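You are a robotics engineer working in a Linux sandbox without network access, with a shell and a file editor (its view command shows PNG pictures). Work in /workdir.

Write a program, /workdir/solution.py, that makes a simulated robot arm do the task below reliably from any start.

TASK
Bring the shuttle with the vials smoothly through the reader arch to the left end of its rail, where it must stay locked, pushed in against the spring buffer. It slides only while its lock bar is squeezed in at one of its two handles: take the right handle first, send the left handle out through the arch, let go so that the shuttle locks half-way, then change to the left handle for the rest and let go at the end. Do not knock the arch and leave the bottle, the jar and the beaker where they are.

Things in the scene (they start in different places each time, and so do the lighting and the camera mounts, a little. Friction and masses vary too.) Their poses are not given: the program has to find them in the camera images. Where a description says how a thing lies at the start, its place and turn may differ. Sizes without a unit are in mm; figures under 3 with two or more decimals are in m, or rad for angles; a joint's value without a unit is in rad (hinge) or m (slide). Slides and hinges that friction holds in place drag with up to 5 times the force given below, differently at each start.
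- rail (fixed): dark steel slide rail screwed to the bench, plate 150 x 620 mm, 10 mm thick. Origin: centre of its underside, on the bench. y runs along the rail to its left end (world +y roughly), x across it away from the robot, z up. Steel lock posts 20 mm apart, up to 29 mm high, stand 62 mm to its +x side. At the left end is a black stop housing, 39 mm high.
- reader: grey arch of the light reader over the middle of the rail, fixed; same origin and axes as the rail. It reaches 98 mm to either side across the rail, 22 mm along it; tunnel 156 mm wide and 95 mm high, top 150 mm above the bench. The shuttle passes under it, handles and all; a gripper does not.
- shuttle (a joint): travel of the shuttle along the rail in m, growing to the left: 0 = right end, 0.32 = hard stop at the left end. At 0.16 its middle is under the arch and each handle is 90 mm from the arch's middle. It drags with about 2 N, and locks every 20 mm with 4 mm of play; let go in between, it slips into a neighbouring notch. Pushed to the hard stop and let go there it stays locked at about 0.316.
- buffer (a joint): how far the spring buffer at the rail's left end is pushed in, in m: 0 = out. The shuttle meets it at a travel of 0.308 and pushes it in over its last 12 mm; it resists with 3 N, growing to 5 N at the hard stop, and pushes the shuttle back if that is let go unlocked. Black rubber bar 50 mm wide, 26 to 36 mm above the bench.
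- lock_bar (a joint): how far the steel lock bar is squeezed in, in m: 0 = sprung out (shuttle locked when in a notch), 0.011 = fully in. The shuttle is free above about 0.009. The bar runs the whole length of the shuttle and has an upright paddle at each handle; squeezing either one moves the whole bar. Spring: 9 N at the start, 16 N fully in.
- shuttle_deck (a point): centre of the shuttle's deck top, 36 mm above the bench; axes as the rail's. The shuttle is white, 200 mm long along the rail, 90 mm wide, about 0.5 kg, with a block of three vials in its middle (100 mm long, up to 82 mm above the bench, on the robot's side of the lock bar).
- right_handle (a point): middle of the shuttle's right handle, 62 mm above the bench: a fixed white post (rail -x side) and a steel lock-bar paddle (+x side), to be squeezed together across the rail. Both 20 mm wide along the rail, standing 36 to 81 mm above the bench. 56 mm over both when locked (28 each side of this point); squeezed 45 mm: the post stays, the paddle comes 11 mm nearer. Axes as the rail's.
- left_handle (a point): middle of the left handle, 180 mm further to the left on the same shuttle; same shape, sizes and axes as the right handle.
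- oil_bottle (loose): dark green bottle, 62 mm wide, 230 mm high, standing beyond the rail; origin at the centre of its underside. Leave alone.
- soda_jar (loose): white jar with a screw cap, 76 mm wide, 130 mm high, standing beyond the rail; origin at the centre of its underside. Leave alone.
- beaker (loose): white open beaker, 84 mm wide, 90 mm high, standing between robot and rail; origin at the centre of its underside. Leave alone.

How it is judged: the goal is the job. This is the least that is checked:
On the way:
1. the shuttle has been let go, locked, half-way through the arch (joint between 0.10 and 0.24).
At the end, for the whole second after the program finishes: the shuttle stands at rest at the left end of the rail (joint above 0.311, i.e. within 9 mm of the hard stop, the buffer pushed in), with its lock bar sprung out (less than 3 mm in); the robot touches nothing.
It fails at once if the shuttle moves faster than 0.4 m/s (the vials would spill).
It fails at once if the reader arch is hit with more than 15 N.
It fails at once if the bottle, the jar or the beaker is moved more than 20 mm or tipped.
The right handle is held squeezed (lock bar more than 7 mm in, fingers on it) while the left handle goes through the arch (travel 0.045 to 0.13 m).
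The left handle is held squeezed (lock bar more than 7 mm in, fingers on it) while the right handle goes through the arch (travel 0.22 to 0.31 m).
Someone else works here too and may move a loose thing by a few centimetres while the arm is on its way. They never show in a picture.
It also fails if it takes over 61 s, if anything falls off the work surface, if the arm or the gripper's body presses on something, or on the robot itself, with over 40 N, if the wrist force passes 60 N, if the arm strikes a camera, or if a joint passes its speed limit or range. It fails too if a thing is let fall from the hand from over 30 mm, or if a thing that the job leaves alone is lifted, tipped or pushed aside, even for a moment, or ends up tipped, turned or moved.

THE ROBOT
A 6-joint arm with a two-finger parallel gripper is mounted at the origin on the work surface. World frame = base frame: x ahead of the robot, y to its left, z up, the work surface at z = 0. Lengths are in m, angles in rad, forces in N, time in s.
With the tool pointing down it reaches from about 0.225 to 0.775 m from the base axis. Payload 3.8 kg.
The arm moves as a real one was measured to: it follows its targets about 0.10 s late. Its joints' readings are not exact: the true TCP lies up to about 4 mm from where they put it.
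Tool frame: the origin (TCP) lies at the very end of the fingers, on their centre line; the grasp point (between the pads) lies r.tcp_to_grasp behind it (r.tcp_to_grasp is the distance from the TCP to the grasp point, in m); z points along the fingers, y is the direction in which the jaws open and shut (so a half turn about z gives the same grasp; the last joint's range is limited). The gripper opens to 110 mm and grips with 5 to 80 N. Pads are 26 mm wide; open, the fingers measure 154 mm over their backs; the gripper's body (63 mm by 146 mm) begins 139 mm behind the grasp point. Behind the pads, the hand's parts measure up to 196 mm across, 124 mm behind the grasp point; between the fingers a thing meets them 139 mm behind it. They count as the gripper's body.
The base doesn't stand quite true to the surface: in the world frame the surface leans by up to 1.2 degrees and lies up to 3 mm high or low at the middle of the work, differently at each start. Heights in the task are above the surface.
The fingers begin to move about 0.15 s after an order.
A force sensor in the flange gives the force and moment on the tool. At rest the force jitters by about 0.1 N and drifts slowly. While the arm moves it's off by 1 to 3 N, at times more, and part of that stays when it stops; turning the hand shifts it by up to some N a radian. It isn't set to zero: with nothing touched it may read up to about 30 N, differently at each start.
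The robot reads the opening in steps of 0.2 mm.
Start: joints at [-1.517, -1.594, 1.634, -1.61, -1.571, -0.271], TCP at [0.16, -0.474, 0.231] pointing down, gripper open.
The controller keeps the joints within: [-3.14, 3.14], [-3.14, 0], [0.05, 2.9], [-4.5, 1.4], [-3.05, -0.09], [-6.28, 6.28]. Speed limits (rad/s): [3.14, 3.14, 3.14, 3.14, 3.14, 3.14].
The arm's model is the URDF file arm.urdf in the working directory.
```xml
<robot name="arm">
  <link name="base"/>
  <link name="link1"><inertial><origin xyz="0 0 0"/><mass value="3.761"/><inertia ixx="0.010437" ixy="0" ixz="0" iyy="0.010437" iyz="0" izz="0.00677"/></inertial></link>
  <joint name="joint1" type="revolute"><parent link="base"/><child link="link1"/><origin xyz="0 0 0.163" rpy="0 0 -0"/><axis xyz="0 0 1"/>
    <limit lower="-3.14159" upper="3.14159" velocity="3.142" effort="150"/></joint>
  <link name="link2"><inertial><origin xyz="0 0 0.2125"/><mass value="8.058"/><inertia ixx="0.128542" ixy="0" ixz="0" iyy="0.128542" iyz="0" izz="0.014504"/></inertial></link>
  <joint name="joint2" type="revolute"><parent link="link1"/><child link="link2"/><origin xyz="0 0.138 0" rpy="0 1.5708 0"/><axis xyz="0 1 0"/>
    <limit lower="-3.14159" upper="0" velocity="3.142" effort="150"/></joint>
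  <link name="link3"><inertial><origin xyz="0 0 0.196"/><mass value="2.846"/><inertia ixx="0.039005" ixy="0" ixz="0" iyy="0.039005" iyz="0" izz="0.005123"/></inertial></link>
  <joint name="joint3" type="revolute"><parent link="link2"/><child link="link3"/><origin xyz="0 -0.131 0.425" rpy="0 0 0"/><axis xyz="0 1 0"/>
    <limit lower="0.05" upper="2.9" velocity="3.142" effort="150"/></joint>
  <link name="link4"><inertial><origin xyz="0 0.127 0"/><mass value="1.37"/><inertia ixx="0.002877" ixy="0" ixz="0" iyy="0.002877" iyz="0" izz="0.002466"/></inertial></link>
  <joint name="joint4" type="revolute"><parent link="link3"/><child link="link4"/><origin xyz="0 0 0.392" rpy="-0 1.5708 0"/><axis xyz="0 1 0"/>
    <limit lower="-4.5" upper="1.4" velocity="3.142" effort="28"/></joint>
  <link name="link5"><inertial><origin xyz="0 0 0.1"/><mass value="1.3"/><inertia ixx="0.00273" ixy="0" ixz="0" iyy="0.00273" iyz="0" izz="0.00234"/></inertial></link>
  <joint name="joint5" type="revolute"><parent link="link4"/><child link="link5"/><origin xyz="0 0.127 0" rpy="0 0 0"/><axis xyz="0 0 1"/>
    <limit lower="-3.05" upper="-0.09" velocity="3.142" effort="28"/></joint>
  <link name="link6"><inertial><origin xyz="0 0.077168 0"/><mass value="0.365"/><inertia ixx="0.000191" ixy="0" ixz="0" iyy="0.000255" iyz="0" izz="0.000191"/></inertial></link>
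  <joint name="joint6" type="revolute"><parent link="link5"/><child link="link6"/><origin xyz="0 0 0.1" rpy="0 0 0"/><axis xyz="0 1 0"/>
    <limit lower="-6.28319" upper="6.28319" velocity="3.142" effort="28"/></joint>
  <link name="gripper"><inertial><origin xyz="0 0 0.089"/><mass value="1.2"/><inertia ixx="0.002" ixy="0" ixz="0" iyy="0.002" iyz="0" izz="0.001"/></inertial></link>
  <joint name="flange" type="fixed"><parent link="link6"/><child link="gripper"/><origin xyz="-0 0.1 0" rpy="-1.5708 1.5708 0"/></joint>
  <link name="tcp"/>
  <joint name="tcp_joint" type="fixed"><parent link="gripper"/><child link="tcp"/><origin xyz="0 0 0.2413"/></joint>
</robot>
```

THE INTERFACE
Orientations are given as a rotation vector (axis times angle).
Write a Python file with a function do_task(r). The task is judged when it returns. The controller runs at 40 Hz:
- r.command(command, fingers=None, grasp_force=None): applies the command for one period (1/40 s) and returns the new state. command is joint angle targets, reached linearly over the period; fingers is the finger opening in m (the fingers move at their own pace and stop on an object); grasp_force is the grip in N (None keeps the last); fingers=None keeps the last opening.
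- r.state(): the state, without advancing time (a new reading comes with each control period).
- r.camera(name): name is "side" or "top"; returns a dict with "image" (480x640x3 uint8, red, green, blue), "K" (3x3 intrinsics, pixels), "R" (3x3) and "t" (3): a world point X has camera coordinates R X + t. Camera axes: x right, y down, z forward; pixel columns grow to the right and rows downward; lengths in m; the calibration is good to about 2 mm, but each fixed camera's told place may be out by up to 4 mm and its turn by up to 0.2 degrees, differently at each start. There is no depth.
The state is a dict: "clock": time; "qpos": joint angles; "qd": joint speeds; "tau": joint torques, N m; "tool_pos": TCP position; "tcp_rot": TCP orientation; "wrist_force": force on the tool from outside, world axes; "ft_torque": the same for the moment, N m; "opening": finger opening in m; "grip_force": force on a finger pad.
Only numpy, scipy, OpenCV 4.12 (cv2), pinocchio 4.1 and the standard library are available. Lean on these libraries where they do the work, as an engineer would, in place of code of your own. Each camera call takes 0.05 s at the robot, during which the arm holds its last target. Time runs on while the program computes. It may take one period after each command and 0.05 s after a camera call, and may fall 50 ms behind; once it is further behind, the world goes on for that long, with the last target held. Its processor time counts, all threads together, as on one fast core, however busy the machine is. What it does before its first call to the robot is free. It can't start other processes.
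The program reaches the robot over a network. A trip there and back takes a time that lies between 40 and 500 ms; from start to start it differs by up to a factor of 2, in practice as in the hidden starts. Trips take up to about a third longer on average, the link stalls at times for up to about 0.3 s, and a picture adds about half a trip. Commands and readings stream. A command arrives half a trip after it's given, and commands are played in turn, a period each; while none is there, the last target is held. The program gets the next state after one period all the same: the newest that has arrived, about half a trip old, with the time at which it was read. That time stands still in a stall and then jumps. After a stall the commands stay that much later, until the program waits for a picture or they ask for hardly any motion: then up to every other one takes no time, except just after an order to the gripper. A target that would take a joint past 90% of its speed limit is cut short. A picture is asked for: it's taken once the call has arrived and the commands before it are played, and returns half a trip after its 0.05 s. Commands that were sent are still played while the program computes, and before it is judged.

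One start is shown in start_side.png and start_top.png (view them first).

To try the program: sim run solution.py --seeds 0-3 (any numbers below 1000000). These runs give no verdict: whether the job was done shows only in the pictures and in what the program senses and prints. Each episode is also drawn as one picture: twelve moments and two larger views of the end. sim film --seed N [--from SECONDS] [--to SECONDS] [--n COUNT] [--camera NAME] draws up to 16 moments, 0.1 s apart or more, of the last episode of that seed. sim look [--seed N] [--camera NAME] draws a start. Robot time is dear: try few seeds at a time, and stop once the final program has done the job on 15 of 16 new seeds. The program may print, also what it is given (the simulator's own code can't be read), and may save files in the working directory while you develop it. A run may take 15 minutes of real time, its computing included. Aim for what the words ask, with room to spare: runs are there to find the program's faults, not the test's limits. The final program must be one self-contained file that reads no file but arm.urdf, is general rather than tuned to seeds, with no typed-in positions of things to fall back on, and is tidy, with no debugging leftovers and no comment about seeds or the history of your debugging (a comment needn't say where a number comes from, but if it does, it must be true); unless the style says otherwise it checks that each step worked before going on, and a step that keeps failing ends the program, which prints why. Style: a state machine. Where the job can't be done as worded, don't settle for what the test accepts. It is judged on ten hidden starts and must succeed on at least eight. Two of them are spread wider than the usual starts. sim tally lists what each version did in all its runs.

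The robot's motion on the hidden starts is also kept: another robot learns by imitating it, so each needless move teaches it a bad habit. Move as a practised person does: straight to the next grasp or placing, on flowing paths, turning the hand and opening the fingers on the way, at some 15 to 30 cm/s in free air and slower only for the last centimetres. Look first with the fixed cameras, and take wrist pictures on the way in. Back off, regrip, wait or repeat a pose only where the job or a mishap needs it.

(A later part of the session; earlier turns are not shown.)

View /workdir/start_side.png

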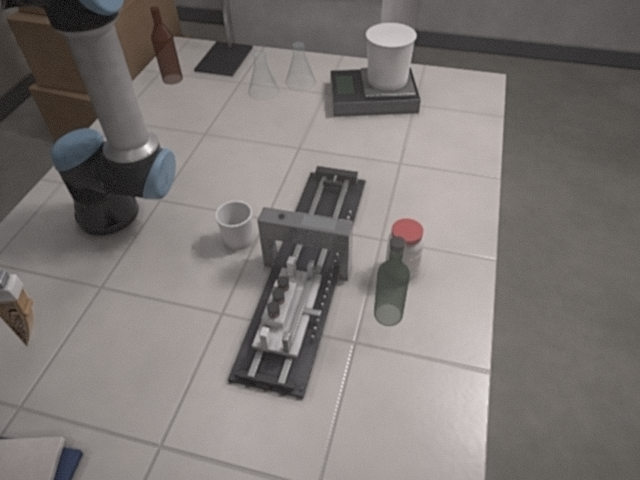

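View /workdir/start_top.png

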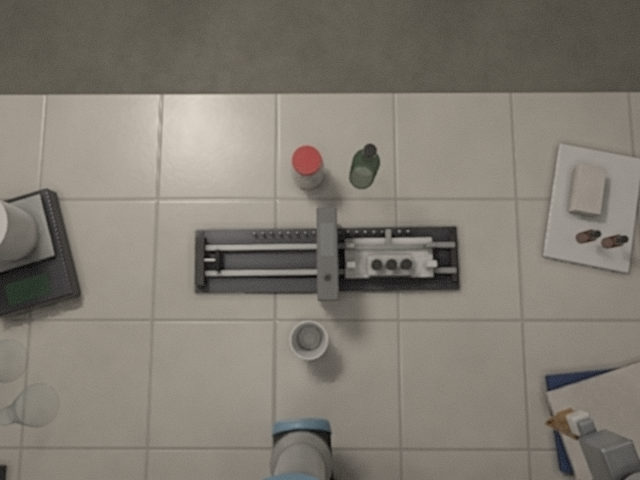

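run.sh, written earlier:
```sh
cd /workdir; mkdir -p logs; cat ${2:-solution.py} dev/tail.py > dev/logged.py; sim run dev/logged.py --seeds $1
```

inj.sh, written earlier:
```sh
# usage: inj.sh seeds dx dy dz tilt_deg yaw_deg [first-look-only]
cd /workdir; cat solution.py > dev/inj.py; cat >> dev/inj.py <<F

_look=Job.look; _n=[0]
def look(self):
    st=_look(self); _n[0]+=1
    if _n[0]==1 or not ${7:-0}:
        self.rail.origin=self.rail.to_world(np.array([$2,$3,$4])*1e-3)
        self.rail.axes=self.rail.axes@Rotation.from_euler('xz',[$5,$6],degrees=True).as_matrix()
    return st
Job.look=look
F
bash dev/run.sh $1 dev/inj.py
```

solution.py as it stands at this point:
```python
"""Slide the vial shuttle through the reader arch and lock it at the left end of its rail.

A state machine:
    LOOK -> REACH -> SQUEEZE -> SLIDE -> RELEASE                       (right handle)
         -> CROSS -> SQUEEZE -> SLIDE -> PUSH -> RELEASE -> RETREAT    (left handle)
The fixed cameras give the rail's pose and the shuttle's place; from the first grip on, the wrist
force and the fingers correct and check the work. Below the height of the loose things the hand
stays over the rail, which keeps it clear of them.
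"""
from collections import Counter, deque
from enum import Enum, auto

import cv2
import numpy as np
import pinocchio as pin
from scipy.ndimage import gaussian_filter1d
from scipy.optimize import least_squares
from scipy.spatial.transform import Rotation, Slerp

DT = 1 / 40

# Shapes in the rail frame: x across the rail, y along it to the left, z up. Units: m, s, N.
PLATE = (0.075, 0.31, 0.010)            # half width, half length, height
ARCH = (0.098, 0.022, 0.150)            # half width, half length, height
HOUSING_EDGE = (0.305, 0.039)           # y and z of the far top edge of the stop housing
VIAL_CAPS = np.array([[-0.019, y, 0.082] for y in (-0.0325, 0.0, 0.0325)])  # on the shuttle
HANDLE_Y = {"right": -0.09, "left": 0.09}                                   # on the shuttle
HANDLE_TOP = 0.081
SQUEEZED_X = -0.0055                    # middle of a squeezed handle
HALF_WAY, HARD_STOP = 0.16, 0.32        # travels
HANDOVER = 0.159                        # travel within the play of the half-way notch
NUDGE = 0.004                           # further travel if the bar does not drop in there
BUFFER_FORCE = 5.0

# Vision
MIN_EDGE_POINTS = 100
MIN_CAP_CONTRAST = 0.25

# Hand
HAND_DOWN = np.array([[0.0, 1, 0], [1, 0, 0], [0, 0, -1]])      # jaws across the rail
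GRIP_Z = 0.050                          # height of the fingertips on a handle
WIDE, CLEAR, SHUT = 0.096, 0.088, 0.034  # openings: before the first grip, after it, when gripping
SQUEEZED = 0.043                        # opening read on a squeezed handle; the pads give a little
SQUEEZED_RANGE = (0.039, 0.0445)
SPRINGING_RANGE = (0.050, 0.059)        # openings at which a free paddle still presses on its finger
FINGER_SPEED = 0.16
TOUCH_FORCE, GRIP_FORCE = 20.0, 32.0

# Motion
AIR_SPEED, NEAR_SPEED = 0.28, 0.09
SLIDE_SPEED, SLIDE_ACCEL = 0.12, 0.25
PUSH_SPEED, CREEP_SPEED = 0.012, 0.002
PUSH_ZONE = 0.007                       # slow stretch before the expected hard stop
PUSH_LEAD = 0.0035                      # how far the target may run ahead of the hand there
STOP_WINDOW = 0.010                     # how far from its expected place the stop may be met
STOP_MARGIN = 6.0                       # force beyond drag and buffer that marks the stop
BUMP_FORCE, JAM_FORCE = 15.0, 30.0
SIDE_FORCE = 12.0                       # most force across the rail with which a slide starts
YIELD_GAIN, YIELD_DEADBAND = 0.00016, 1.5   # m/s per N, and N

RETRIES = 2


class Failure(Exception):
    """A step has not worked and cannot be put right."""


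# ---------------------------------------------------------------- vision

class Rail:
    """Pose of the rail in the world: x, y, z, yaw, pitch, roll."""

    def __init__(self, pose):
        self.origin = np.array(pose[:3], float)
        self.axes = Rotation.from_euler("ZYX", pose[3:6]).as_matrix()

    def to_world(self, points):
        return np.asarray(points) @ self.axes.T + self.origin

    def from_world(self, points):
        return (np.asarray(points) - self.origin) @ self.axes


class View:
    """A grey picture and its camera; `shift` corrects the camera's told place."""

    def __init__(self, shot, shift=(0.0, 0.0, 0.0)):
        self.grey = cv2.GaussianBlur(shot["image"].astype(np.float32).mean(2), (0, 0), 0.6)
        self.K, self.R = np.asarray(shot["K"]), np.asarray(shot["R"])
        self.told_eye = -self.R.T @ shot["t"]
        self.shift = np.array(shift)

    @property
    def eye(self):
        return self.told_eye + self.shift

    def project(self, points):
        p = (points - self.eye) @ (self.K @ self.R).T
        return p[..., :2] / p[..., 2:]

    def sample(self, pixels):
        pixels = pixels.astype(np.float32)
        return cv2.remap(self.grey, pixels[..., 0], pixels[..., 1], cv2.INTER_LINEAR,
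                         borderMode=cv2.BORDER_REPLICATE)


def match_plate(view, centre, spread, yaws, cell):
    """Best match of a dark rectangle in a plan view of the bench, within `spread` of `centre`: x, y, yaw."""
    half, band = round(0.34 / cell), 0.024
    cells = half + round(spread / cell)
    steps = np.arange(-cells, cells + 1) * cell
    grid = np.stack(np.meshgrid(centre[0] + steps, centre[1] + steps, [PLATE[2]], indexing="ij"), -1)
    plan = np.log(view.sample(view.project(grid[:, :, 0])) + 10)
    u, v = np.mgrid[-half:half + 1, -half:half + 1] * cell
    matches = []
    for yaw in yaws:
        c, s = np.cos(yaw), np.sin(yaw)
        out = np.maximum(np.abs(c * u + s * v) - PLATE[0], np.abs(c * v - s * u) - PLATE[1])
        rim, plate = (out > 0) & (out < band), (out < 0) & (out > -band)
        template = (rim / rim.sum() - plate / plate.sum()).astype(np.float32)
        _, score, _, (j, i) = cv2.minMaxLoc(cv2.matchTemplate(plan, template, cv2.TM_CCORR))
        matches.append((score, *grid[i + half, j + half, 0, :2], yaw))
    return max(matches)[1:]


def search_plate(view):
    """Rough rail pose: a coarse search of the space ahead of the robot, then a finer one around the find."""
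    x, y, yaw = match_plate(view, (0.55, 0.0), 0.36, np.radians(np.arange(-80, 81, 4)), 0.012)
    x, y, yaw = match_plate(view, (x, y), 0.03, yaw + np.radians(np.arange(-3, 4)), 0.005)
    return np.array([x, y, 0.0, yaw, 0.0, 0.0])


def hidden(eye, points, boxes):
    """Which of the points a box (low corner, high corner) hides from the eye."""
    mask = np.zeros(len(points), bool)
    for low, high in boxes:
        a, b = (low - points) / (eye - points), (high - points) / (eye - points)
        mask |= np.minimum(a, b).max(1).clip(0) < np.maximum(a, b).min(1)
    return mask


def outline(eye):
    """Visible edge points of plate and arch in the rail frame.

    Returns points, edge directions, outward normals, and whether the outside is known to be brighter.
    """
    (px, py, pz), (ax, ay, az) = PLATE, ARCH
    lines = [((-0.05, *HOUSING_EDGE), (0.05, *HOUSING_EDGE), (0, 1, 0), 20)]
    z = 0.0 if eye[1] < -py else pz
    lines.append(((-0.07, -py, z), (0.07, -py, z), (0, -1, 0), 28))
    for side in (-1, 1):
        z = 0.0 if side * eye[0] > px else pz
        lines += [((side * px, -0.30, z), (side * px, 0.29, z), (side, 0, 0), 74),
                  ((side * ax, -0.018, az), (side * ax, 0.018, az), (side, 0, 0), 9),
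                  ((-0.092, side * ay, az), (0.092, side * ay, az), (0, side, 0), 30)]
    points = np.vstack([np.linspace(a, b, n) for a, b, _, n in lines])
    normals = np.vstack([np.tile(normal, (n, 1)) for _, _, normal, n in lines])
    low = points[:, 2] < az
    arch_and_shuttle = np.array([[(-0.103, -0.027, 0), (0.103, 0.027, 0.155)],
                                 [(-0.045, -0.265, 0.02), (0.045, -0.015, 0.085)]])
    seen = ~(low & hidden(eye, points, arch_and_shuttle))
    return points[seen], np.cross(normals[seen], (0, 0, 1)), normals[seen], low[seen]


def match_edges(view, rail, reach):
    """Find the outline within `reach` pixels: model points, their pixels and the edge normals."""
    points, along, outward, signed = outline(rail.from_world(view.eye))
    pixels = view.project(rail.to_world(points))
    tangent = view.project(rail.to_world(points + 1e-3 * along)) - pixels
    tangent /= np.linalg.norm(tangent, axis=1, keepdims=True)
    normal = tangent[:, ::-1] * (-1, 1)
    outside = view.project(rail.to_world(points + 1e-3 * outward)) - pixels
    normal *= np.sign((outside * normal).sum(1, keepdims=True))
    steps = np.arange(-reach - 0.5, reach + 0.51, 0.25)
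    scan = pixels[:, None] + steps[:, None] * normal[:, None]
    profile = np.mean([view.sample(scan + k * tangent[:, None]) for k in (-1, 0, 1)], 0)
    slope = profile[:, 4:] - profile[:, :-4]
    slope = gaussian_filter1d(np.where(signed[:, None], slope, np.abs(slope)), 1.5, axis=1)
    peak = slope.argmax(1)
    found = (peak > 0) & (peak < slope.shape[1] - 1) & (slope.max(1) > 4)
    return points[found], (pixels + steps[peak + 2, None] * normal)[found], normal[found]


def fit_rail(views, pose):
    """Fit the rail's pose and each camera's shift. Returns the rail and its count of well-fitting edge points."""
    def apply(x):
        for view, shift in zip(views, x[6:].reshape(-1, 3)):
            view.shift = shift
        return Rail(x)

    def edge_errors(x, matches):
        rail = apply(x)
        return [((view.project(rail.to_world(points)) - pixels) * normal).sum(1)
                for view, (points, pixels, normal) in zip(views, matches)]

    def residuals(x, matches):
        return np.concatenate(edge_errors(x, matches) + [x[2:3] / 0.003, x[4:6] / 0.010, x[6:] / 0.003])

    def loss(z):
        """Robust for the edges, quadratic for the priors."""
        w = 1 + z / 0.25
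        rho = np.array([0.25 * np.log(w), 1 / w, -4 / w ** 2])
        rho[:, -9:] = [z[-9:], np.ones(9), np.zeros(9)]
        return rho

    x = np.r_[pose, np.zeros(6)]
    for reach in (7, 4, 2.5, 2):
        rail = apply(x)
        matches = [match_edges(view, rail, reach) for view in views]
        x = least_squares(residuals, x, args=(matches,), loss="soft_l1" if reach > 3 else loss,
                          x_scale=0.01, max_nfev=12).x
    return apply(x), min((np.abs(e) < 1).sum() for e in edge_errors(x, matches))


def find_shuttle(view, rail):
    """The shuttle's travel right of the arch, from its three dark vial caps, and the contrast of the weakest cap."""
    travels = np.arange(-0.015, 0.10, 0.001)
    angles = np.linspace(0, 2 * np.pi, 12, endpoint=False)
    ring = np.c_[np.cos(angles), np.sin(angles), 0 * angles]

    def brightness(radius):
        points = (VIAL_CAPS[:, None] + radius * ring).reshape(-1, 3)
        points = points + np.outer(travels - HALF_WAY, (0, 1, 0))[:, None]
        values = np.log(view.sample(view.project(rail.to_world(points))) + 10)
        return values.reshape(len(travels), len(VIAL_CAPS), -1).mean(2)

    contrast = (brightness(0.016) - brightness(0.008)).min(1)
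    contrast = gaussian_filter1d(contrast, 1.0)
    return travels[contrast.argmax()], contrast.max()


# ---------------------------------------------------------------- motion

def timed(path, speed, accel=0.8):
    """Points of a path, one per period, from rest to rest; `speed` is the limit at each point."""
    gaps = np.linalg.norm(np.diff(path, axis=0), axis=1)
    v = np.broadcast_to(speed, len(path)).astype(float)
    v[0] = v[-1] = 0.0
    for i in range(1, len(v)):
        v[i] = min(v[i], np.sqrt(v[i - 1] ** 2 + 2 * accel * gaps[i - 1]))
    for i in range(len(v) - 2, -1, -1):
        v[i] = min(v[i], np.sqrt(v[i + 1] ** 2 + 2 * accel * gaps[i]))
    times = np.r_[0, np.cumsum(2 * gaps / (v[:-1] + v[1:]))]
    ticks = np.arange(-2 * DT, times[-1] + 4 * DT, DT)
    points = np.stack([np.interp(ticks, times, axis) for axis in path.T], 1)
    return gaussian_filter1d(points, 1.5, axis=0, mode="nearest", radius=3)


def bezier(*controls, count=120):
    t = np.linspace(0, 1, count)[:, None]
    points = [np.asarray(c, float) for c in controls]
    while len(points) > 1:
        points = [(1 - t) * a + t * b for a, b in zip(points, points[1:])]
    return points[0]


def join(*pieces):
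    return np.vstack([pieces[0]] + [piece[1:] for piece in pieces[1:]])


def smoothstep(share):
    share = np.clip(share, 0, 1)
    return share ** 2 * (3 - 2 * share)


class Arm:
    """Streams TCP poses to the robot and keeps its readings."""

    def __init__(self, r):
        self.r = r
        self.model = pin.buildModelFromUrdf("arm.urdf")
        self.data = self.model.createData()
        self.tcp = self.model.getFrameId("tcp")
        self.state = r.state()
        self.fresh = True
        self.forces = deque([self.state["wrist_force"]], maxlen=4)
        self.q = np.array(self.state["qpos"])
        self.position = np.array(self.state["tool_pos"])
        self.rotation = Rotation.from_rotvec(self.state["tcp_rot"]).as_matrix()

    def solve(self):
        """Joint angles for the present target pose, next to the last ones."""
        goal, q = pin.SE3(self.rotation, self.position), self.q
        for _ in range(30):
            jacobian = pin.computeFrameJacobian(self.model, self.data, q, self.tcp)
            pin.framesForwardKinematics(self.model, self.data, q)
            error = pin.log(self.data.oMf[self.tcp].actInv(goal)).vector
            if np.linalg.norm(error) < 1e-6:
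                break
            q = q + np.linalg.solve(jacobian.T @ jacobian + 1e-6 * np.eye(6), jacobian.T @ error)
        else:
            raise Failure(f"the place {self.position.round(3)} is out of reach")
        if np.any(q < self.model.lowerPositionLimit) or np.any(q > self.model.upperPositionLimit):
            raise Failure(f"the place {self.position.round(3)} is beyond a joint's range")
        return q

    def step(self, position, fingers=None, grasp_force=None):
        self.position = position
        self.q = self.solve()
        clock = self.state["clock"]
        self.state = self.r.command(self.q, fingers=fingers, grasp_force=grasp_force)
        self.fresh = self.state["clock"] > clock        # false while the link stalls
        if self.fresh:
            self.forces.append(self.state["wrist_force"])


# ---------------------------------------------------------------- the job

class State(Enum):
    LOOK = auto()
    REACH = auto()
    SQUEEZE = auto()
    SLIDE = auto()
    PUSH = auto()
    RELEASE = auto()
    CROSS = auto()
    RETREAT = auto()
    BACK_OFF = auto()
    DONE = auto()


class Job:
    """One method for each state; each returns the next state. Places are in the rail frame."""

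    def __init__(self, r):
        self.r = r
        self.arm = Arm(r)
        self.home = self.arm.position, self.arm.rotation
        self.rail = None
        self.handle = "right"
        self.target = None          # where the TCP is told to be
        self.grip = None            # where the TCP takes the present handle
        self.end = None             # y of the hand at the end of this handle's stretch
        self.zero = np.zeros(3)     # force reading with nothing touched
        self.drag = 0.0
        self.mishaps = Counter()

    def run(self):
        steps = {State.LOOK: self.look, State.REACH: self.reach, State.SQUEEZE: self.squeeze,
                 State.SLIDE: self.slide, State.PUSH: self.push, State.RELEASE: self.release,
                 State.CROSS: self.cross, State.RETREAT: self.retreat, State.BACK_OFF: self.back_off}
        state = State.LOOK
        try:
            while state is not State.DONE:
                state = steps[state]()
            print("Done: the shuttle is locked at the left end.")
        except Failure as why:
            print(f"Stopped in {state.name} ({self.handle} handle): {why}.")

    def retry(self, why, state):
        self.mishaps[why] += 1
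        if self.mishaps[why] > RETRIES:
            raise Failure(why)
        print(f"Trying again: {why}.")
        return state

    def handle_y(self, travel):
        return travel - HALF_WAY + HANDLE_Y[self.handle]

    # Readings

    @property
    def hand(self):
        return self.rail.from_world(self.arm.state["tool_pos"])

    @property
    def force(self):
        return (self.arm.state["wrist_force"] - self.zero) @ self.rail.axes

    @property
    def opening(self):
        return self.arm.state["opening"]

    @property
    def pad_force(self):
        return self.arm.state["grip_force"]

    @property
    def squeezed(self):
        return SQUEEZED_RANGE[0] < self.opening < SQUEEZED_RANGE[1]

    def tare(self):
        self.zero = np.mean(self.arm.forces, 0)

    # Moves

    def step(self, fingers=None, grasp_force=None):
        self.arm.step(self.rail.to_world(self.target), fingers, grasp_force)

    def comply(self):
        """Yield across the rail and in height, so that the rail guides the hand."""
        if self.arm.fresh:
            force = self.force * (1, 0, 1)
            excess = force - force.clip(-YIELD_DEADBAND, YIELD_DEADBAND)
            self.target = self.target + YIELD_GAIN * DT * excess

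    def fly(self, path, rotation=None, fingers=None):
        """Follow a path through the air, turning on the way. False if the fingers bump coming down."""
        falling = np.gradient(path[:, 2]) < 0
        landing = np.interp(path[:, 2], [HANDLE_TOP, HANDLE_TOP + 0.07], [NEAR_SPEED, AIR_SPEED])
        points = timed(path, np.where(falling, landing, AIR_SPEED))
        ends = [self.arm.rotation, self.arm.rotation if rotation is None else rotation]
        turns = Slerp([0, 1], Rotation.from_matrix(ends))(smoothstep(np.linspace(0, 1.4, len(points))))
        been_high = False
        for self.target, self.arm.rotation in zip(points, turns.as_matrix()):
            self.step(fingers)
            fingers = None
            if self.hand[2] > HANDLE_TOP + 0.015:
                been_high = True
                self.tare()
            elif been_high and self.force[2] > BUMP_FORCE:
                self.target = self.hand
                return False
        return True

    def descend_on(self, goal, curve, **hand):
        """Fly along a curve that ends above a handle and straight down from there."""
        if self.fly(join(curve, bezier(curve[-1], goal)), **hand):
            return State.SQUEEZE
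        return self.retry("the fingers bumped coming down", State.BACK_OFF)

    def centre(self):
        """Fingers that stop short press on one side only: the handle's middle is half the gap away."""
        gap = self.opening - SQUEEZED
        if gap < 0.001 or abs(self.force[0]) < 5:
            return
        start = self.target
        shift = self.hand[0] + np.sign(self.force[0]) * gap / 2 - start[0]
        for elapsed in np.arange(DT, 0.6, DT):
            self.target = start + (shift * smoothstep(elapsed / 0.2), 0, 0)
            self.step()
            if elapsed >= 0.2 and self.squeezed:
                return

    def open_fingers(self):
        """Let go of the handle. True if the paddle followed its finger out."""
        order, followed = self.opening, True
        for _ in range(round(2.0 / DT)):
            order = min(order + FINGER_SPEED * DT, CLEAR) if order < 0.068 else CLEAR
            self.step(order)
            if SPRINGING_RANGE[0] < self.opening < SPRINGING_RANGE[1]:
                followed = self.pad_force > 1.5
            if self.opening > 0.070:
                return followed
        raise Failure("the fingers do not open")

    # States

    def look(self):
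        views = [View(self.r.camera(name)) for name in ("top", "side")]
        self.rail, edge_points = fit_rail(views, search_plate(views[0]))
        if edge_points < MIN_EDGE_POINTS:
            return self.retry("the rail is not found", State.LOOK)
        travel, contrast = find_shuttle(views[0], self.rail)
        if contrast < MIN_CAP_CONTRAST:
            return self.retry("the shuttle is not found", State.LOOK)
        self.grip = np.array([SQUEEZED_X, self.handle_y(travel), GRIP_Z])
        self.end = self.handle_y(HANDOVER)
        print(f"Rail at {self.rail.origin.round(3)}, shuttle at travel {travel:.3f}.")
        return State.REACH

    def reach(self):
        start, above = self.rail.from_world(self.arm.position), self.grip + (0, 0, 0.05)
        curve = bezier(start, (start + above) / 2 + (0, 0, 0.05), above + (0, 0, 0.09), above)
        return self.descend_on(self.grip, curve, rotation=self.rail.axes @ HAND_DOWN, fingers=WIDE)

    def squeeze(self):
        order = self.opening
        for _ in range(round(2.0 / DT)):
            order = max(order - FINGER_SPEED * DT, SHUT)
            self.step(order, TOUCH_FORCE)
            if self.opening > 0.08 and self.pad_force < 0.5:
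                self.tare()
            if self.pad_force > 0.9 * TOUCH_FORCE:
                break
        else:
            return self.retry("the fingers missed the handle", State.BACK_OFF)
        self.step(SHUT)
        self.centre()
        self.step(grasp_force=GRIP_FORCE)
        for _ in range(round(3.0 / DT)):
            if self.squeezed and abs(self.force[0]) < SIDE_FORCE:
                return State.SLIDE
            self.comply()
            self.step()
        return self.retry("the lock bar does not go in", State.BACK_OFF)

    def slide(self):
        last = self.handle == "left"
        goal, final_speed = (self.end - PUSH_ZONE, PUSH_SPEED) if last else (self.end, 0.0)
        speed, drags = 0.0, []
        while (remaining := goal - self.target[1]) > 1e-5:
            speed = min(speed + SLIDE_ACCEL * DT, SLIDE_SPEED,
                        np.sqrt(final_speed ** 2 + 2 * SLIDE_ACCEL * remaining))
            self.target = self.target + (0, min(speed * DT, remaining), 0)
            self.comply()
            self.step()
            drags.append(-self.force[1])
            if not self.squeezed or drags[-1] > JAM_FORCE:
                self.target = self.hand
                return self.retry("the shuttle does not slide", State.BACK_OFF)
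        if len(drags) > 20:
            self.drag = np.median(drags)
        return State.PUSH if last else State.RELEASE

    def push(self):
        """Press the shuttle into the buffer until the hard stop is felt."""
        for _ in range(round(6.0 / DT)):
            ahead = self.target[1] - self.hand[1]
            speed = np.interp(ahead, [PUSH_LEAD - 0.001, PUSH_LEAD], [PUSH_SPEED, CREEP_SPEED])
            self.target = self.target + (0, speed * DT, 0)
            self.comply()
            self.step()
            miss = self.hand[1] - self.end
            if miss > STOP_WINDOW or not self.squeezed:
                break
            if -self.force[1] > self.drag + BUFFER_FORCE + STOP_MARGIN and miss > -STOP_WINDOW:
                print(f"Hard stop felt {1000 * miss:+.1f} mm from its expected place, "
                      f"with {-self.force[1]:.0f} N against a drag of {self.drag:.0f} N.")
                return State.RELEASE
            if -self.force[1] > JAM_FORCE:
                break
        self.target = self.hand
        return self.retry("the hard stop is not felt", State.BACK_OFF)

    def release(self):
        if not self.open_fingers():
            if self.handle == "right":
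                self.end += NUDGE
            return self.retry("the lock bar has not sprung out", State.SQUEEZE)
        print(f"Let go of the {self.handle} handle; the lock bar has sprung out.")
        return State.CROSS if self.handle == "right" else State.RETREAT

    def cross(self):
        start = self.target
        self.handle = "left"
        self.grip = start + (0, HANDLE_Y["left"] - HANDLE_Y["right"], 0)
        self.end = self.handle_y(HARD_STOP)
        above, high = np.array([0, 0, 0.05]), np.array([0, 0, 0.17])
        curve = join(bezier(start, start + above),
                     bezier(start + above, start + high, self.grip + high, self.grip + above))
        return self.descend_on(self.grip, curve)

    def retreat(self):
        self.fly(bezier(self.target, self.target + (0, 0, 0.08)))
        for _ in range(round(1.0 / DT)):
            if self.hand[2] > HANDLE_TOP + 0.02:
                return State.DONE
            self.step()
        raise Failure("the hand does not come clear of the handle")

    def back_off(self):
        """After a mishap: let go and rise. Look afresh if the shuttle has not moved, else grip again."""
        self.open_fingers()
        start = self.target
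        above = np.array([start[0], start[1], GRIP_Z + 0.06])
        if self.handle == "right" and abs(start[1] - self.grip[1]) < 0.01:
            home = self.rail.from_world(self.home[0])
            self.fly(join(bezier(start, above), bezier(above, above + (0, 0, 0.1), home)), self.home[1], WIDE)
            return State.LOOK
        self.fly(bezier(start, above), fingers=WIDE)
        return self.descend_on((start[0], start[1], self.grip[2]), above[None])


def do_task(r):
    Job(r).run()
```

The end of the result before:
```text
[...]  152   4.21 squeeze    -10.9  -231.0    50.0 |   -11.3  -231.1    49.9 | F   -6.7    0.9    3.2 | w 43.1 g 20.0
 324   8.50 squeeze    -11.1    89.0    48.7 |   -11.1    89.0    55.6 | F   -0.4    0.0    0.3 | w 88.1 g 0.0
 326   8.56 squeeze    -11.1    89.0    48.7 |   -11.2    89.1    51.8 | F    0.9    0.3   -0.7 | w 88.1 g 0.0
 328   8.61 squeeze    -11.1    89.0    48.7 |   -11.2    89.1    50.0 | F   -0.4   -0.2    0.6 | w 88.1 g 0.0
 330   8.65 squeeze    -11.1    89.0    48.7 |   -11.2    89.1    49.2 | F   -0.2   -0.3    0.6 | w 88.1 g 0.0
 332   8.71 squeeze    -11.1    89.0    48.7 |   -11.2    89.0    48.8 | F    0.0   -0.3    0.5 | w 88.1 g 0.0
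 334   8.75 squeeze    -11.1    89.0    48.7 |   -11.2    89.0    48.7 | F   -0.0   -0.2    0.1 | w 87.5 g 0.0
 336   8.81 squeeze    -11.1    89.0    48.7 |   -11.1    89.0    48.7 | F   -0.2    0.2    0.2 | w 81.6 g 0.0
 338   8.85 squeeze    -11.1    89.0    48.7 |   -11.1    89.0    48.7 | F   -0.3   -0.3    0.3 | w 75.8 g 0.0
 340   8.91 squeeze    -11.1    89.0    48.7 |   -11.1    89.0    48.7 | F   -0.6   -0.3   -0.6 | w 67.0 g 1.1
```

```bash
cd /workdir; python3 - <<'E'
s=open('solution.py').read()
s=s.replace("SQUEEZED_X = -0.0055                    # middle of a squeezed handle\n","")
s=s.replace("GRIP_Z = 0.050 ","GRIP_X = -0.0035                        # 2 mm beyond a squeezed handle's middle, where an error presses less\nGRIP_Z = 0.050 ")
s=s.replace("SQUEEZED_X","GRIP_X")
open('solution.py','w').write(s)
open('dev/fake.py','w').write(s+'''
_seen=set()
def once(k):
    if k in _seen: return False
    _seen.add(k); return True
_o=Job.open_fingers; _p=Job.push
Job.open_fingers=lambda self:(_o(self) and not once(self.handle))
def push(self):
    st=_p(self)
    return self.retry('faked',State.BACK_OFF) if once('p') else st
Job.push=push
_r=Job.release
def release(self):
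    if self.handle=='left' and once('again'): _seen.discard('left')
    return _r(self)
Job.release=release
''')
E
bash dev/inj.sh 7 0 -36 0 0 0 1; bash dev/run.sh 8 dev/fake.py
```

```text
seed 7: ran (23.76 s)
  peaks (forces smoothed over 0.04 s; joint_speed as a share of its limit): {'wrist_N': 23.37, 'joint_speed': 0.31}
  printed:
    Rail at [0.634 0.099 0.001], shuttle at travel 0.037.
    Trying again: the fingers missed the handle.
    Rail at [0.634 0.099 0.001], shuttle at travel 0.037.
    Let go of the right handle; the lock bar has sprung out.
    Hard stop felt +0.8 mm from its expected place, with 19 N against a drag of 7 N.
    Let go of the left handle; the lock bar has sprung out.
    Done: the shuttle is locked at the left end.
    log 689
seed 7 drawn, picture: /workdir/pics/film_19_7.png
1 run
seed 8: ran (24.89 s)
  peaks (forces smoothed over 0.04 s; joint_speed as a share of its limit): {'wrist_N': 23.57, 'joint_speed': 0.33}
  printed:
    Rail at [ 0.595  0.096 -0.003], shuttle at travel 0.020.
    Trying again: the lock bar has not sprung out.
    Let go of the right handle; the lock bar has sprung out.
    Hard stop felt +2.9 mm from its expected place, with 15 N against a drag of 4 N.
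    Trying again: faked.
    Trying again: the hard stop is not felt.
    Trying again: the hard stop is not felt.
    Stopped in PUSH (left handle): the hard stop is not felt.
    log 154
seed 8 drawn, picture: /workdir/pics/film_20_8.png
1 run
```

```bash
cd /workdir; python3 - <<'E'
old=open('solution.py').read()
s=old.replace('''        last = self.handle == "left"
''','''        last = self.handle == "left"
        if last:    # after a regrip at the buffer the shuttle has sprung back under the hand
            self.end = max(self.end, self.target[1] + PUSH_ZONE)
''')
open('solution.py','w').write(s)
f=open('dev/fake.py').read(); open('dev/fake.py','w').write(s+f[len(old):])
E
bash dev/run.sh 8 dev/fake.py; cat solution.py
```

```text
seed 8: ran (22.27 s)
  peaks (forces smoothed over 0.04 s; joint_speed as a share of its limit): {'wrist_N': 25.39, 'joint_speed': 0.33}
  printed:
    Rail at [ 0.595  0.096 -0.003], shuttle at travel 0.020.
    Trying again: the lock bar has not sprung out.
    Let go of the right handle; the lock bar has sprung out.
    Hard stop felt +2.9 mm from its expected place, with 15 N against a drag of 4 N.
    Trying again: faked.
    Hard stop felt -2.7 mm from its expected place, with 16 N against a drag of 4 N.
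    Trying again: the lock bar has not sprung out.
    Hard stop felt -2.7 mm from its expected place, with 16 N against a drag of 4 N.
    Let go of the left handle; the lock bar has sprung out.
    Done: the shuttle is locked at the left end.
    log 154
seed 8 drawn, picture: /workdir/pics/film_21_8.png
1 run
"""Slide the vial shuttle through the reader arch and lock it at the left end of its rail.

A state machine:
    LOOK -> REACH -> SQUEEZE -> SLIDE -> RELEASE                       (right handle)
         -> CROSS -> SQUEEZE -> SLIDE -> PUSH -> RELEASE -> RETREAT    (left handle)
The fixed cameras give the rail's pose and the shuttle's place; from the first grip on, the wrist
force and the fingers correct and check the work. Below the height of the loose things the hand
stays over the rail, which keeps it clear of them.
"""
from collections import Counter, deque
from enum import Enum, auto

import cv2
import numpy as np
import pinocchio as pin
from scipy.ndimage import gaussian_filter1d
from scipy.optimize import least_squares
from scipy.spatial.transform import Rotation, Slerp

DT = 1 / 40

# Shapes in the rail frame: x across the rail, y along it to the left, z up. Units: m, s, N.
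PLATE = (0.075, 0.31, 0.010)            # half width, half length, height
ARCH = (0.098, 0.022, 0.150)            # half width, half length, height
HOUSING_EDGE = (0.305, 0.039)           # y and z of the far top edge of the stop housing
VIAL_CAPS = np.array([[-0.019, y, 0.082] for y in (-0.0325, 0.0, 0.0325)])  # on the shuttle
HANDLE_Y = {"right": -0.09, "left": 0.09}                                   # on the shuttle
HANDLE_TOP = 0.081
HALF_WAY, HARD_STOP = 0.16, 0.32        # travels
HANDOVER = 0.159                        # travel within the play of the half-way notch
NUDGE = 0.004                           # further travel if the bar does not drop in there
BUFFER_FORCE = 5.0

# Vision
MIN_EDGE_POINTS = 100
MIN_CAP_CONTRAST = 0.25

# Hand
HAND_DOWN = np.array([[0.0, 1, 0], [1, 0, 0], [0, 0, -1]])      # jaws across the rail
GRIP_X = -0.0035                        # 2 mm beyond a squeezed handle's middle, where an error presses less
GRIP_Z = 0.050                          # height of the fingertips on a handle
WIDE, CLEAR, SHUT = 0.096, 0.088, 0.034  # openings: before the first grip, after it, when gripping
SQUEEZED = 0.043                        # opening read on a squeezed handle; the pads give a little
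SQUEEZED_RANGE = (0.039, 0.0445)
SPRINGING_RANGE = (0.050, 0.059)        # openings at which a free paddle still presses on its finger
FINGER_SPEED = 0.16
TOUCH_FORCE, GRIP_FORCE = 20.0, 32.0

# Motion
AIR_SPEED, NEAR_SPEED = 0.28, 0.09
SLIDE_SPEED, SLIDE_ACCEL = 0.12, 0.25
PUSH_SPEED, CREEP_SPEED = 0.012, 0.002
PUSH_ZONE = 0.007                       # slow stretch before the expected hard stop
PUSH_LEAD = 0.0035                      # how far the target may run ahead of the hand there
STOP_WINDOW = 0.010                     # how far from its expected place the stop may be met
STOP_MARGIN = 6.0                       # force beyond drag and buffer that marks the stop
BUMP_FORCE, JAM_FORCE = 15.0, 30.0
SIDE_FORCE = 12.0                       # most force across the rail with which a slide starts
YIELD_GAIN, YIELD_DEADBAND = 0.00016, 1.5   # m/s per N, and N

RETRIES = 2


class Failure(Exception):
    """A step has not worked and cannot be put right."""


# ---------------------------------------------------------------- vision

class Rail:
    """Pose of the rail in the world: x, y, z, yaw, pitch, roll."""

    def __init__(self, pose):
        self.origin = np.array(pose[:3], float)
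        self.axes = Rotation.from_euler("ZYX", pose[3:6]).as_matrix()

    def to_world(self, points):
        return np.asarray(points) @ self.axes.T + self.origin

    def from_world(self, points):
        return (np.asarray(points) - self.origin) @ self.axes


class View:
    """A grey picture and its camera; `shift` corrects the camera's told place."""

    def __init__(self, shot, shift=(0.0, 0.0, 0.0)):
        self.grey = cv2.GaussianBlur(shot["image"].astype(np.float32).mean(2), (0, 0), 0.6)
        self.K, self.R = np.asarray(shot["K"]), np.asarray(shot["R"])
        self.told_eye = -self.R.T @ shot["t"]
        self.shift = np.array(shift)

    @property
    def eye(self):
        return self.told_eye + self.shift

    def project(self, points):
        p = (points - self.eye) @ (self.K @ self.R).T
        return p[..., :2] / p[..., 2:]

    def sample(self, pixels):
        pixels = pixels.astype(np.float32)
        return cv2.remap(self.grey, pixels[..., 0], pixels[..., 1], cv2.INTER_LINEAR,
                         borderMode=cv2.BORDER_REPLICATE)


def match_plate(view, centre, spread, yaws, cell):
    """Best match of a dark rectangle in a plan view of the bench, within `spread` of `centre`: x, y, yaw."""
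    half, band = round(0.34 / cell), 0.024
    cells = half + round(spread / cell)
    steps = np.arange(-cells, cells + 1) * cell
    grid = np.stack(np.meshgrid(centre[0] + steps, centre[1] + steps, [PLATE[2]], indexing="ij"), -1)
    plan = np.log(view.sample(view.project(grid[:, :, 0])) + 10)
    u, v = np.mgrid[-half:half + 1, -half:half + 1] * cell
    matches = []
    for yaw in yaws:
        c, s = np.cos(yaw), np.sin(yaw)
        out = np.maximum(np.abs(c * u + s * v) - PLATE[0], np.abs(c * v - s * u) - PLATE[1])
        rim, plate = (out > 0) & (out < band), (out < 0) & (out > -band)
        template = (rim / rim.sum() - plate / plate.sum()).astype(np.float32)
        _, score, _, (j, i) = cv2.minMaxLoc(cv2.matchTemplate(plan, template, cv2.TM_CCORR))
        matches.append((score, *grid[i + half, j + half, 0, :2], yaw))
    return max(matches)[1:]


def search_plate(view):
    """Rough rail pose: a coarse search of the space ahead of the robot, then a finer one around the find."""
    x, y, yaw = match_plate(view, (0.55, 0.0), 0.36, np.radians(np.arange(-80, 81, 4)), 0.012)
    x, y, yaw = match_plate(view, (x, y), 0.03, yaw + np.radians(np.arange(-3, 4)), 0.005)
    return np.array([x, y, 0.0, yaw, 0.0, 0.0])


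def hidden(eye, points, boxes):
    """Which of the points a box (low corner, high corner) hides from the eye."""
    mask = np.zeros(len(points), bool)
    for low, high in boxes:
        a, b = (low - points) / (eye - points), (high - points) / (eye - points)
        mask |= np.minimum(a, b).max(1).clip(0) < np.maximum(a, b).min(1)
    return mask


def outline(eye):
    """Visible edge points of plate and arch in the rail frame.

    Returns points, edge directions, outward normals, and whether the outside is known to be brighter.
    """
    (px, py, pz), (ax, ay, az) = PLATE, ARCH
    lines = [((-0.05, *HOUSING_EDGE), (0.05, *HOUSING_EDGE), (0, 1, 0), 20)]
    z = 0.0 if eye[1] < -py else pz
    lines.append(((-0.07, -py, z), (0.07, -py, z), (0, -1, 0), 28))
    for side in (-1, 1):
        z = 0.0 if side * eye[0] > px else pz
        lines += [((side * px, -0.30, z), (side * px, 0.29, z), (side, 0, 0), 74),
                  ((side * ax, -0.018, az), (side * ax, 0.018, az), (side, 0, 0), 9),
                  ((-0.092, side * ay, az), (0.092, side * ay, az), (0, side, 0), 30)]
    points = np.vstack([np.linspace(a, b, n) for a, b, _, n in lines])
    normals = np.vstack([np.tile(normal, (n, 1)) for _, _, normal, n in lines])
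    low = points[:, 2] < az
    arch_and_shuttle = np.array([[(-0.103, -0.027, 0), (0.103, 0.027, 0.155)],
                                 [(-0.045, -0.265, 0.02), (0.045, -0.015, 0.085)]])
    seen = ~(low & hidden(eye, points, arch_and_shuttle))
    return points[seen], np.cross(normals[seen], (0, 0, 1)), normals[seen], low[seen]


def match_edges(view, rail, reach):
    """Find the outline within `reach` pixels: model points, their pixels and the edge normals."""
    points, along, outward, signed = outline(rail.from_world(view.eye))
    pixels = view.project(rail.to_world(points))
    tangent = view.project(rail.to_world(points + 1e-3 * along)) - pixels
    tangent /= np.linalg.norm(tangent, axis=1, keepdims=True)
    normal = tangent[:, ::-1] * (-1, 1)
    outside = view.project(rail.to_world(points + 1e-3 * outward)) - pixels
    normal *= np.sign((outside * normal).sum(1, keepdims=True))
    steps = np.arange(-reach - 0.5, reach + 0.51, 0.25)
    scan = pixels[:, None] + steps[:, None] * normal[:, None]
    profile = np.mean([view.sample(scan + k * tangent[:, None]) for k in (-1, 0, 1)], 0)
    slope = profile[:, 4:] - profile[:, :-4]
    slope = gaussian_filter1d(np.where(signed[:, None], slope, np.abs(slope)), 1.5, axis=1)
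    peak = slope.argmax(1)
    found = (peak > 0) & (peak < slope.shape[1] - 1) & (slope.max(1) > 4)
    return points[found], (pixels + steps[peak + 2, None] * normal)[found], normal[found]


def fit_rail(views, pose):
    """Fit the rail's pose and each camera's shift. Returns the rail and its count of well-fitting edge points."""
    def apply(x):
        for view, shift in zip(views, x[6:].reshape(-1, 3)):
            view.shift = shift
        return Rail(x)

    def edge_errors(x, matches):
        rail = apply(x)
        return [((view.project(rail.to_world(points)) - pixels) * normal).sum(1)
                for view, (points, pixels, normal) in zip(views, matches)]

    def residuals(x, matches):
        return np.concatenate(edge_errors(x, matches) + [x[2:3] / 0.003, x[4:6] / 0.010, x[6:] / 0.003])

    def loss(z):
        """Robust for the edges, quadratic for the priors."""
        w = 1 + z / 0.25
        rho = np.array([0.25 * np.log(w), 1 / w, -4 / w ** 2])
        rho[:, -9:] = [z[-9:], np.ones(9), np.zeros(9)]
        return rho

    x = np.r_[pose, np.zeros(6)]
    for reach in (7, 4, 2.5, 2):
        rail = apply(x)
        matches = [match_edges(view, rail, reach) for view in views]
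        x = least_squares(residuals, x, args=(matches,), loss="soft_l1" if reach > 3 else loss,
                          x_scale=0.01, max_nfev=12).x
    return apply(x), min((np.abs(e) < 1).sum() for e in edge_errors(x, matches))


def find_shuttle(view, rail):
    """The shuttle's travel right of the arch, from its three dark vial caps, and the contrast of the weakest cap."""
    travels = np.arange(-0.015, 0.10, 0.001)
    angles = np.linspace(0, 2 * np.pi, 12, endpoint=False)
    ring = np.c_[np.cos(angles), np.sin(angles), 0 * angles]

    def brightness(radius):
        points = (VIAL_CAPS[:, None] + radius * ring).reshape(-1, 3)
        points = points + np.outer(travels - HALF_WAY, (0, 1, 0))[:, None]
        values = np.log(view.sample(view.project(rail.to_world(points))) + 10)
        return values.reshape(len(travels), len(VIAL_CAPS), -1).mean(2)

    contrast = (brightness(0.016) - brightness(0.008)).min(1)
    contrast = gaussian_filter1d(contrast, 1.0)
    return travels[contrast.argmax()], contrast.max()


# ---------------------------------------------------------------- motion

def timed(path, speed, accel=0.8):
    """Points of a path, one per period, from rest to rest; `speed` is the limit at each point."""
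    gaps = np.linalg.norm(np.diff(path, axis=0), axis=1)
    v = np.broadcast_to(speed, len(path)).astype(float)
    v[0] = v[-1] = 0.0
    for i in range(1, len(v)):
        v[i] = min(v[i], np.sqrt(v[i - 1] ** 2 + 2 * accel * gaps[i - 1]))
    for i in range(len(v) - 2, -1, -1):
        v[i] = min(v[i], np.sqrt(v[i + 1] ** 2 + 2 * accel * gaps[i]))
    times = np.r_[0, np.cumsum(2 * gaps / (v[:-1] + v[1:]))]
    ticks = np.arange(-2 * DT, times[-1] + 4 * DT, DT)
    points = np.stack([np.interp(ticks, times, axis) for axis in path.T], 1)
    return gaussian_filter1d(points, 1.5, axis=0, mode="nearest", radius=3)


def bezier(*controls, count=120):
    t = np.linspace(0, 1, count)[:, None]
    points = [np.asarray(c, float) for c in controls]
    while len(points) > 1:
        points = [(1 - t) * a + t * b for a, b in zip(points, points[1:])]
    return points[0]


def join(*pieces):
    return np.vstack([pieces[0]] + [piece[1:] for piece in pieces[1:]])


def smoothstep(share):
    share = np.clip(share, 0, 1)
    return share ** 2 * (3 - 2 * share)


class Arm:
    """Streams TCP poses to the robot and keeps its readings."""

    def __init__(self, r):
        self.r = r
        self.model = pin.buildModelFromUrdf("arm.urdf")
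        self.data = self.model.createData()
        self.tcp = self.model.getFrameId("tcp")
        self.state = r.state()
        self.fresh = True
        self.forces = deque([self.state["wrist_force"]], maxlen=4)
        self.q = np.array(self.state["qpos"])
        self.position = np.array(self.state["tool_pos"])
        self.rotation = Rotation.from_rotvec(self.state["tcp_rot"]).as_matrix()

    def solve(self):
        """Joint angles for the present target pose, next to the last ones."""
        goal, q = pin.SE3(self.rotation, self.position), self.q
        for _ in range(30):
            jacobian = pin.computeFrameJacobian(self.model, self.data, q, self.tcp)
            pin.framesForwardKinematics(self.model, self.data, q)
            error = pin.log(self.data.oMf[self.tcp].actInv(goal)).vector
            if np.linalg.norm(error) < 1e-6:
                break
            q = q + np.linalg.solve(jacobian.T @ jacobian + 1e-6 * np.eye(6), jacobian.T @ error)
        else:
            raise Failure(f"the place {self.position.round(3)} is out of reach")
        if np.any(q < self.model.lowerPositionLimit) or np.any(q > self.model.upperPositionLimit):
            raise Failure(f"the place {self.position.round(3)} is beyond a joint's range")
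        return q

    def step(self, position, fingers=None, grasp_force=None):
        self.position = position
        self.q = self.solve()
        clock = self.state["clock"]
        self.state = self.r.command(self.q, fingers=fingers, grasp_force=grasp_force)
        self.fresh = self.state["clock"] > clock        # false while the link stalls
        if self.fresh:
            self.forces.append(self.state["wrist_force"])


# ---------------------------------------------------------------- the job

class State(Enum):
    LOOK = auto()
    REACH = auto()
    SQUEEZE = auto()
    SLIDE = auto()
    PUSH = auto()
    RELEASE = auto()
    CROSS = auto()
    RETREAT = auto()
    BACK_OFF = auto()
    DONE = auto()


class Job:
    """One method for each state; each returns the next state. Places are in the rail frame."""

    def __init__(self, r):
        self.r = r
        self.arm = Arm(r)
        self.home = self.arm.position, self.arm.rotation
        self.rail = None
        self.handle = "right"
        self.target = None          # where the TCP is told to be
        self.grip = None            # where the TCP takes the present handle
        self.end = None             # y of the hand at the end of this handle's stretch
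        self.zero = np.zeros(3)     # force reading with nothing touched
        self.drag = 0.0
        self.mishaps = Counter()

    def run(self):
        steps = {State.LOOK: self.look, State.REACH: self.reach, State.SQUEEZE: self.squeeze,
                 State.SLIDE: self.slide, State.PUSH: self.push, State.RELEASE: self.release,
                 State.CROSS: self.cross, State.RETREAT: self.retreat, State.BACK_OFF: self.back_off}
        state = State.LOOK
        try:
            while state is not State.DONE:
                state = steps[state]()
            print("Done: the shuttle is locked at the left end.")
        except Failure as why:
            print(f"Stopped in {state.name} ({self.handle} handle): {why}.")

    def retry(self, why, state):
        self.mishaps[why] += 1
        if self.mishaps[why] > RETRIES:
            raise Failure(why)
        print(f"Trying again: {why}.")
        return state

    def handle_y(self, travel):
        return travel - HALF_WAY + HANDLE_Y[self.handle]

    # Readings

    @property
    def hand(self):
        return self.rail.from_world(self.arm.state["tool_pos"])

    @property
    def force(self):
        return (self.arm.state["wrist_force"] - self.zero) @ self.rail.axes

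    @property
    def opening(self):
        return self.arm.state["opening"]

    @property
    def pad_force(self):
        return self.arm.state["grip_force"]

    @property
    def squeezed(self):
        return SQUEEZED_RANGE[0] < self.opening < SQUEEZED_RANGE[1]

    def tare(self):
        self.zero = np.mean(self.arm.forces, 0)

    # Moves

    def step(self, fingers=None, grasp_force=None):
        self.arm.step(self.rail.to_world(self.target), fingers, grasp_force)

    def comply(self):
        """Yield across the rail and in height, so that the rail guides the hand."""
        if self.arm.fresh:
            force = self.force * (1, 0, 1)
            excess = force - force.clip(-YIELD_DEADBAND, YIELD_DEADBAND)
            self.target = self.target + YIELD_GAIN * DT * excess

    def fly(self, path, rotation=None, fingers=None):
        """Follow a path through the air, turning on the way. False if the fingers bump coming down."""
        falling = np.gradient(path[:, 2]) < 0
        landing = np.interp(path[:, 2], [HANDLE_TOP, HANDLE_TOP + 0.07], [NEAR_SPEED, AIR_SPEED])
        points = timed(path, np.where(falling, landing, AIR_SPEED))
        ends = [self.arm.rotation, self.arm.rotation if rotation is None else rotation]
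        turns = Slerp([0, 1], Rotation.from_matrix(ends))(smoothstep(np.linspace(0, 1.4, len(points))))
        been_high = False
        for self.target, self.arm.rotation in zip(points, turns.as_matrix()):
            self.step(fingers)
            fingers = None
            if self.hand[2] > HANDLE_TOP + 0.015:
                been_high = True
                self.tare()
            elif been_high and self.force[2] > BUMP_FORCE:
                self.target = self.hand
                return False
        return True

    def descend_on(self, goal, curve, **hand):
        """Fly along a curve that ends above a handle and straight down from there."""
        if self.fly(join(curve, bezier(curve[-1], goal)), **hand):
            return State.SQUEEZE
        return self.retry("the fingers bumped coming down", State.BACK_OFF)

    def centre(self):
        """Fingers that stop short press on one side only: the handle's middle is half the gap away."""
        gap = self.opening - SQUEEZED
        if gap < 0.001 or abs(self.force[0]) < 5:
            return
        start = self.target
        shift = self.hand[0] + np.sign(self.force[0]) * gap / 2 - start[0]
        for elapsed in np.arange(DT, 0.6, DT):
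            self.target = start + (shift * smoothstep(elapsed / 0.2), 0, 0)
            self.step()
            if elapsed >= 0.2 and self.squeezed:
                return

    def open_fingers(self):
        """Let go of the handle. True if the paddle followed its finger out."""
        order, followed = self.opening, True
        for _ in range(round(2.0 / DT)):
            order = min(order + FINGER_SPEED * DT, CLEAR) if order < 0.068 else CLEAR
            self.step(order)
            if SPRINGING_RANGE[0] < self.opening < SPRINGING_RANGE[1]:
                followed = self.pad_force > 1.5
            if self.opening > 0.070:
                return followed
        raise Failure("the fingers do not open")

    # States

    def look(self):
        views = [View(self.r.camera(name)) for name in ("top", "side")]
        self.rail, edge_points = fit_rail(views, search_plate(views[0]))
        if edge_points < MIN_EDGE_POINTS:
            return self.retry("the rail is not found", State.LOOK)
        travel, contrast = find_shuttle(views[0], self.rail)
        if contrast < MIN_CAP_CONTRAST:
            return self.retry("the shuttle is not found", State.LOOK)
        self.grip = np.array([GRIP_X, self.handle_y(travel), GRIP_Z])
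        self.end = self.handle_y(HANDOVER)
        print(f"Rail at {self.rail.origin.round(3)}, shuttle at travel {travel:.3f}.")
        return State.REACH

    def reach(self):
        start, above = self.rail.from_world(self.arm.position), self.grip + (0, 0, 0.05)
        curve = bezier(start, (start + above) / 2 + (0, 0, 0.05), above + (0, 0, 0.09), above)
        return self.descend_on(self.grip, curve, rotation=self.rail.axes @ HAND_DOWN, fingers=WIDE)

    def squeeze(self):
        order = self.opening
        for _ in range(round(2.0 / DT)):
            order = max(order - FINGER_SPEED * DT, SHUT)
            self.step(order, TOUCH_FORCE)
            if self.opening > 0.08 and self.pad_force < 0.5:
                self.tare()
            if self.pad_force > 0.9 * TOUCH_FORCE:
                break
        else:
            return self.retry("the fingers missed the handle", State.BACK_OFF)
        self.step(SHUT)
        self.centre()
        self.step(grasp_force=GRIP_FORCE)
        for _ in range(round(3.0 / DT)):
            if self.squeezed and abs(self.force[0]) < SIDE_FORCE:
                return State.SLIDE
            self.comply()
            self.step()
        return self.retry("the lock bar does not go in", State.BACK_OFF)

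    def slide(self):
        last = self.handle == "left"
        if last:    # after a regrip at the buffer the shuttle has sprung back under the hand
            self.end = max(self.end, self.target[1] + PUSH_ZONE)
        goal, final_speed = (self.end - PUSH_ZONE, PUSH_SPEED) if last else (self.end, 0.0)
        speed, drags = 0.0, []
        while (remaining := goal - self.target[1]) > 1e-5:
            speed = min(speed + SLIDE_ACCEL * DT, SLIDE_SPEED,
                        np.sqrt(final_speed ** 2 + 2 * SLIDE_ACCEL * remaining))
            self.target = self.target + (0, min(speed * DT, remaining), 0)
            self.comply()
            self.step()
            drags.append(-self.force[1])
            if not self.squeezed or drags[-1] > JAM_FORCE:
                self.target = self.hand
                return self.retry("the shuttle does not slide", State.BACK_OFF)
        if len(drags) > 20:
            self.drag = np.median(drags)
        return State.PUSH if last else State.RELEASE

    def push(self):
        """Press the shuttle into the buffer until the hard stop is felt."""
        for _ in range(round(6.0 / DT)):
            ahead = self.target[1] - self.hand[1]
            speed = np.interp(ahead, [PUSH_LEAD - 0.001, PUSH_LEAD], [PUSH_SPEED, CREEP_SPEED])
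            self.target = self.target + (0, speed * DT, 0)
            self.comply()
            self.step()
            miss = self.hand[1] - self.end
            if miss > STOP_WINDOW or not self.squeezed:
                break
            if -self.force[1] > self.drag + BUFFER_FORCE + STOP_MARGIN and miss > -STOP_WINDOW:
                print(f"Hard stop felt {1000 * miss:+.1f} mm from its expected place, "
                      f"with {-self.force[1]:.0f} N against a drag of {self.drag:.0f} N.")
                return State.RELEASE
            if -self.force[1] > JAM_FORCE:
                break
        self.target = self.hand
        return self.retry("the hard stop is not felt", State.BACK_OFF)

    def release(self):
        if not self.open_fingers():
            if self.handle == "right":
                self.end += NUDGE
            return self.retry("the lock bar has not sprung out", State.SQUEEZE)
        print(f"Let go of the {self.handle} handle; the lock bar has sprung out.")
        return State.CROSS if self.handle == "right" else State.RETREAT

    def cross(self):
        start = self.target
        self.handle = "left"
        self.grip = start + (0, HANDLE_Y["left"] - HANDLE_Y["right"], 0)
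        self.end = self.handle_y(HARD_STOP)
        above, high = np.array([0, 0, 0.05]), np.array([0, 0, 0.17])
        curve = join(bezier(start, start + above),
                     bezier(start + above, start + high, self.grip + high, self.grip + above))
        return self.descend_on(self.grip, curve)

    def retreat(self):
        self.fly(bezier(self.target, self.target + (0, 0, 0.08)))
        for _ in range(round(1.0 / DT)):
            if self.hand[2] > HANDLE_TOP + 0.02:
                return State.DONE
            self.step()
        raise Failure("the hand does not come clear of the handle")

    def back_off(self):
        """After a mishap: let go and rise. Look afresh if the shuttle has not moved, else grip again."""
        self.open_fingers()
        start = self.target
        above = np.array([start[0], start[1], GRIP_Z + 0.06])
        if self.handle == "right" and abs(start[1] - self.grip[1]) < 0.01:
            home = self.rail.from_world(self.home[0])
            self.fly(join(bezier(start, above), bezier(above, above + (0, 0, 0.1), home)), self.home[1], WIDE)
            return State.LOOK
        self.fly(bezier(start, above), fingers=WIDE)
        return self.descend_on((start[0], start[1], self.grip[2]), above[None])


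def do_task(r):
    Job(r).run()
```

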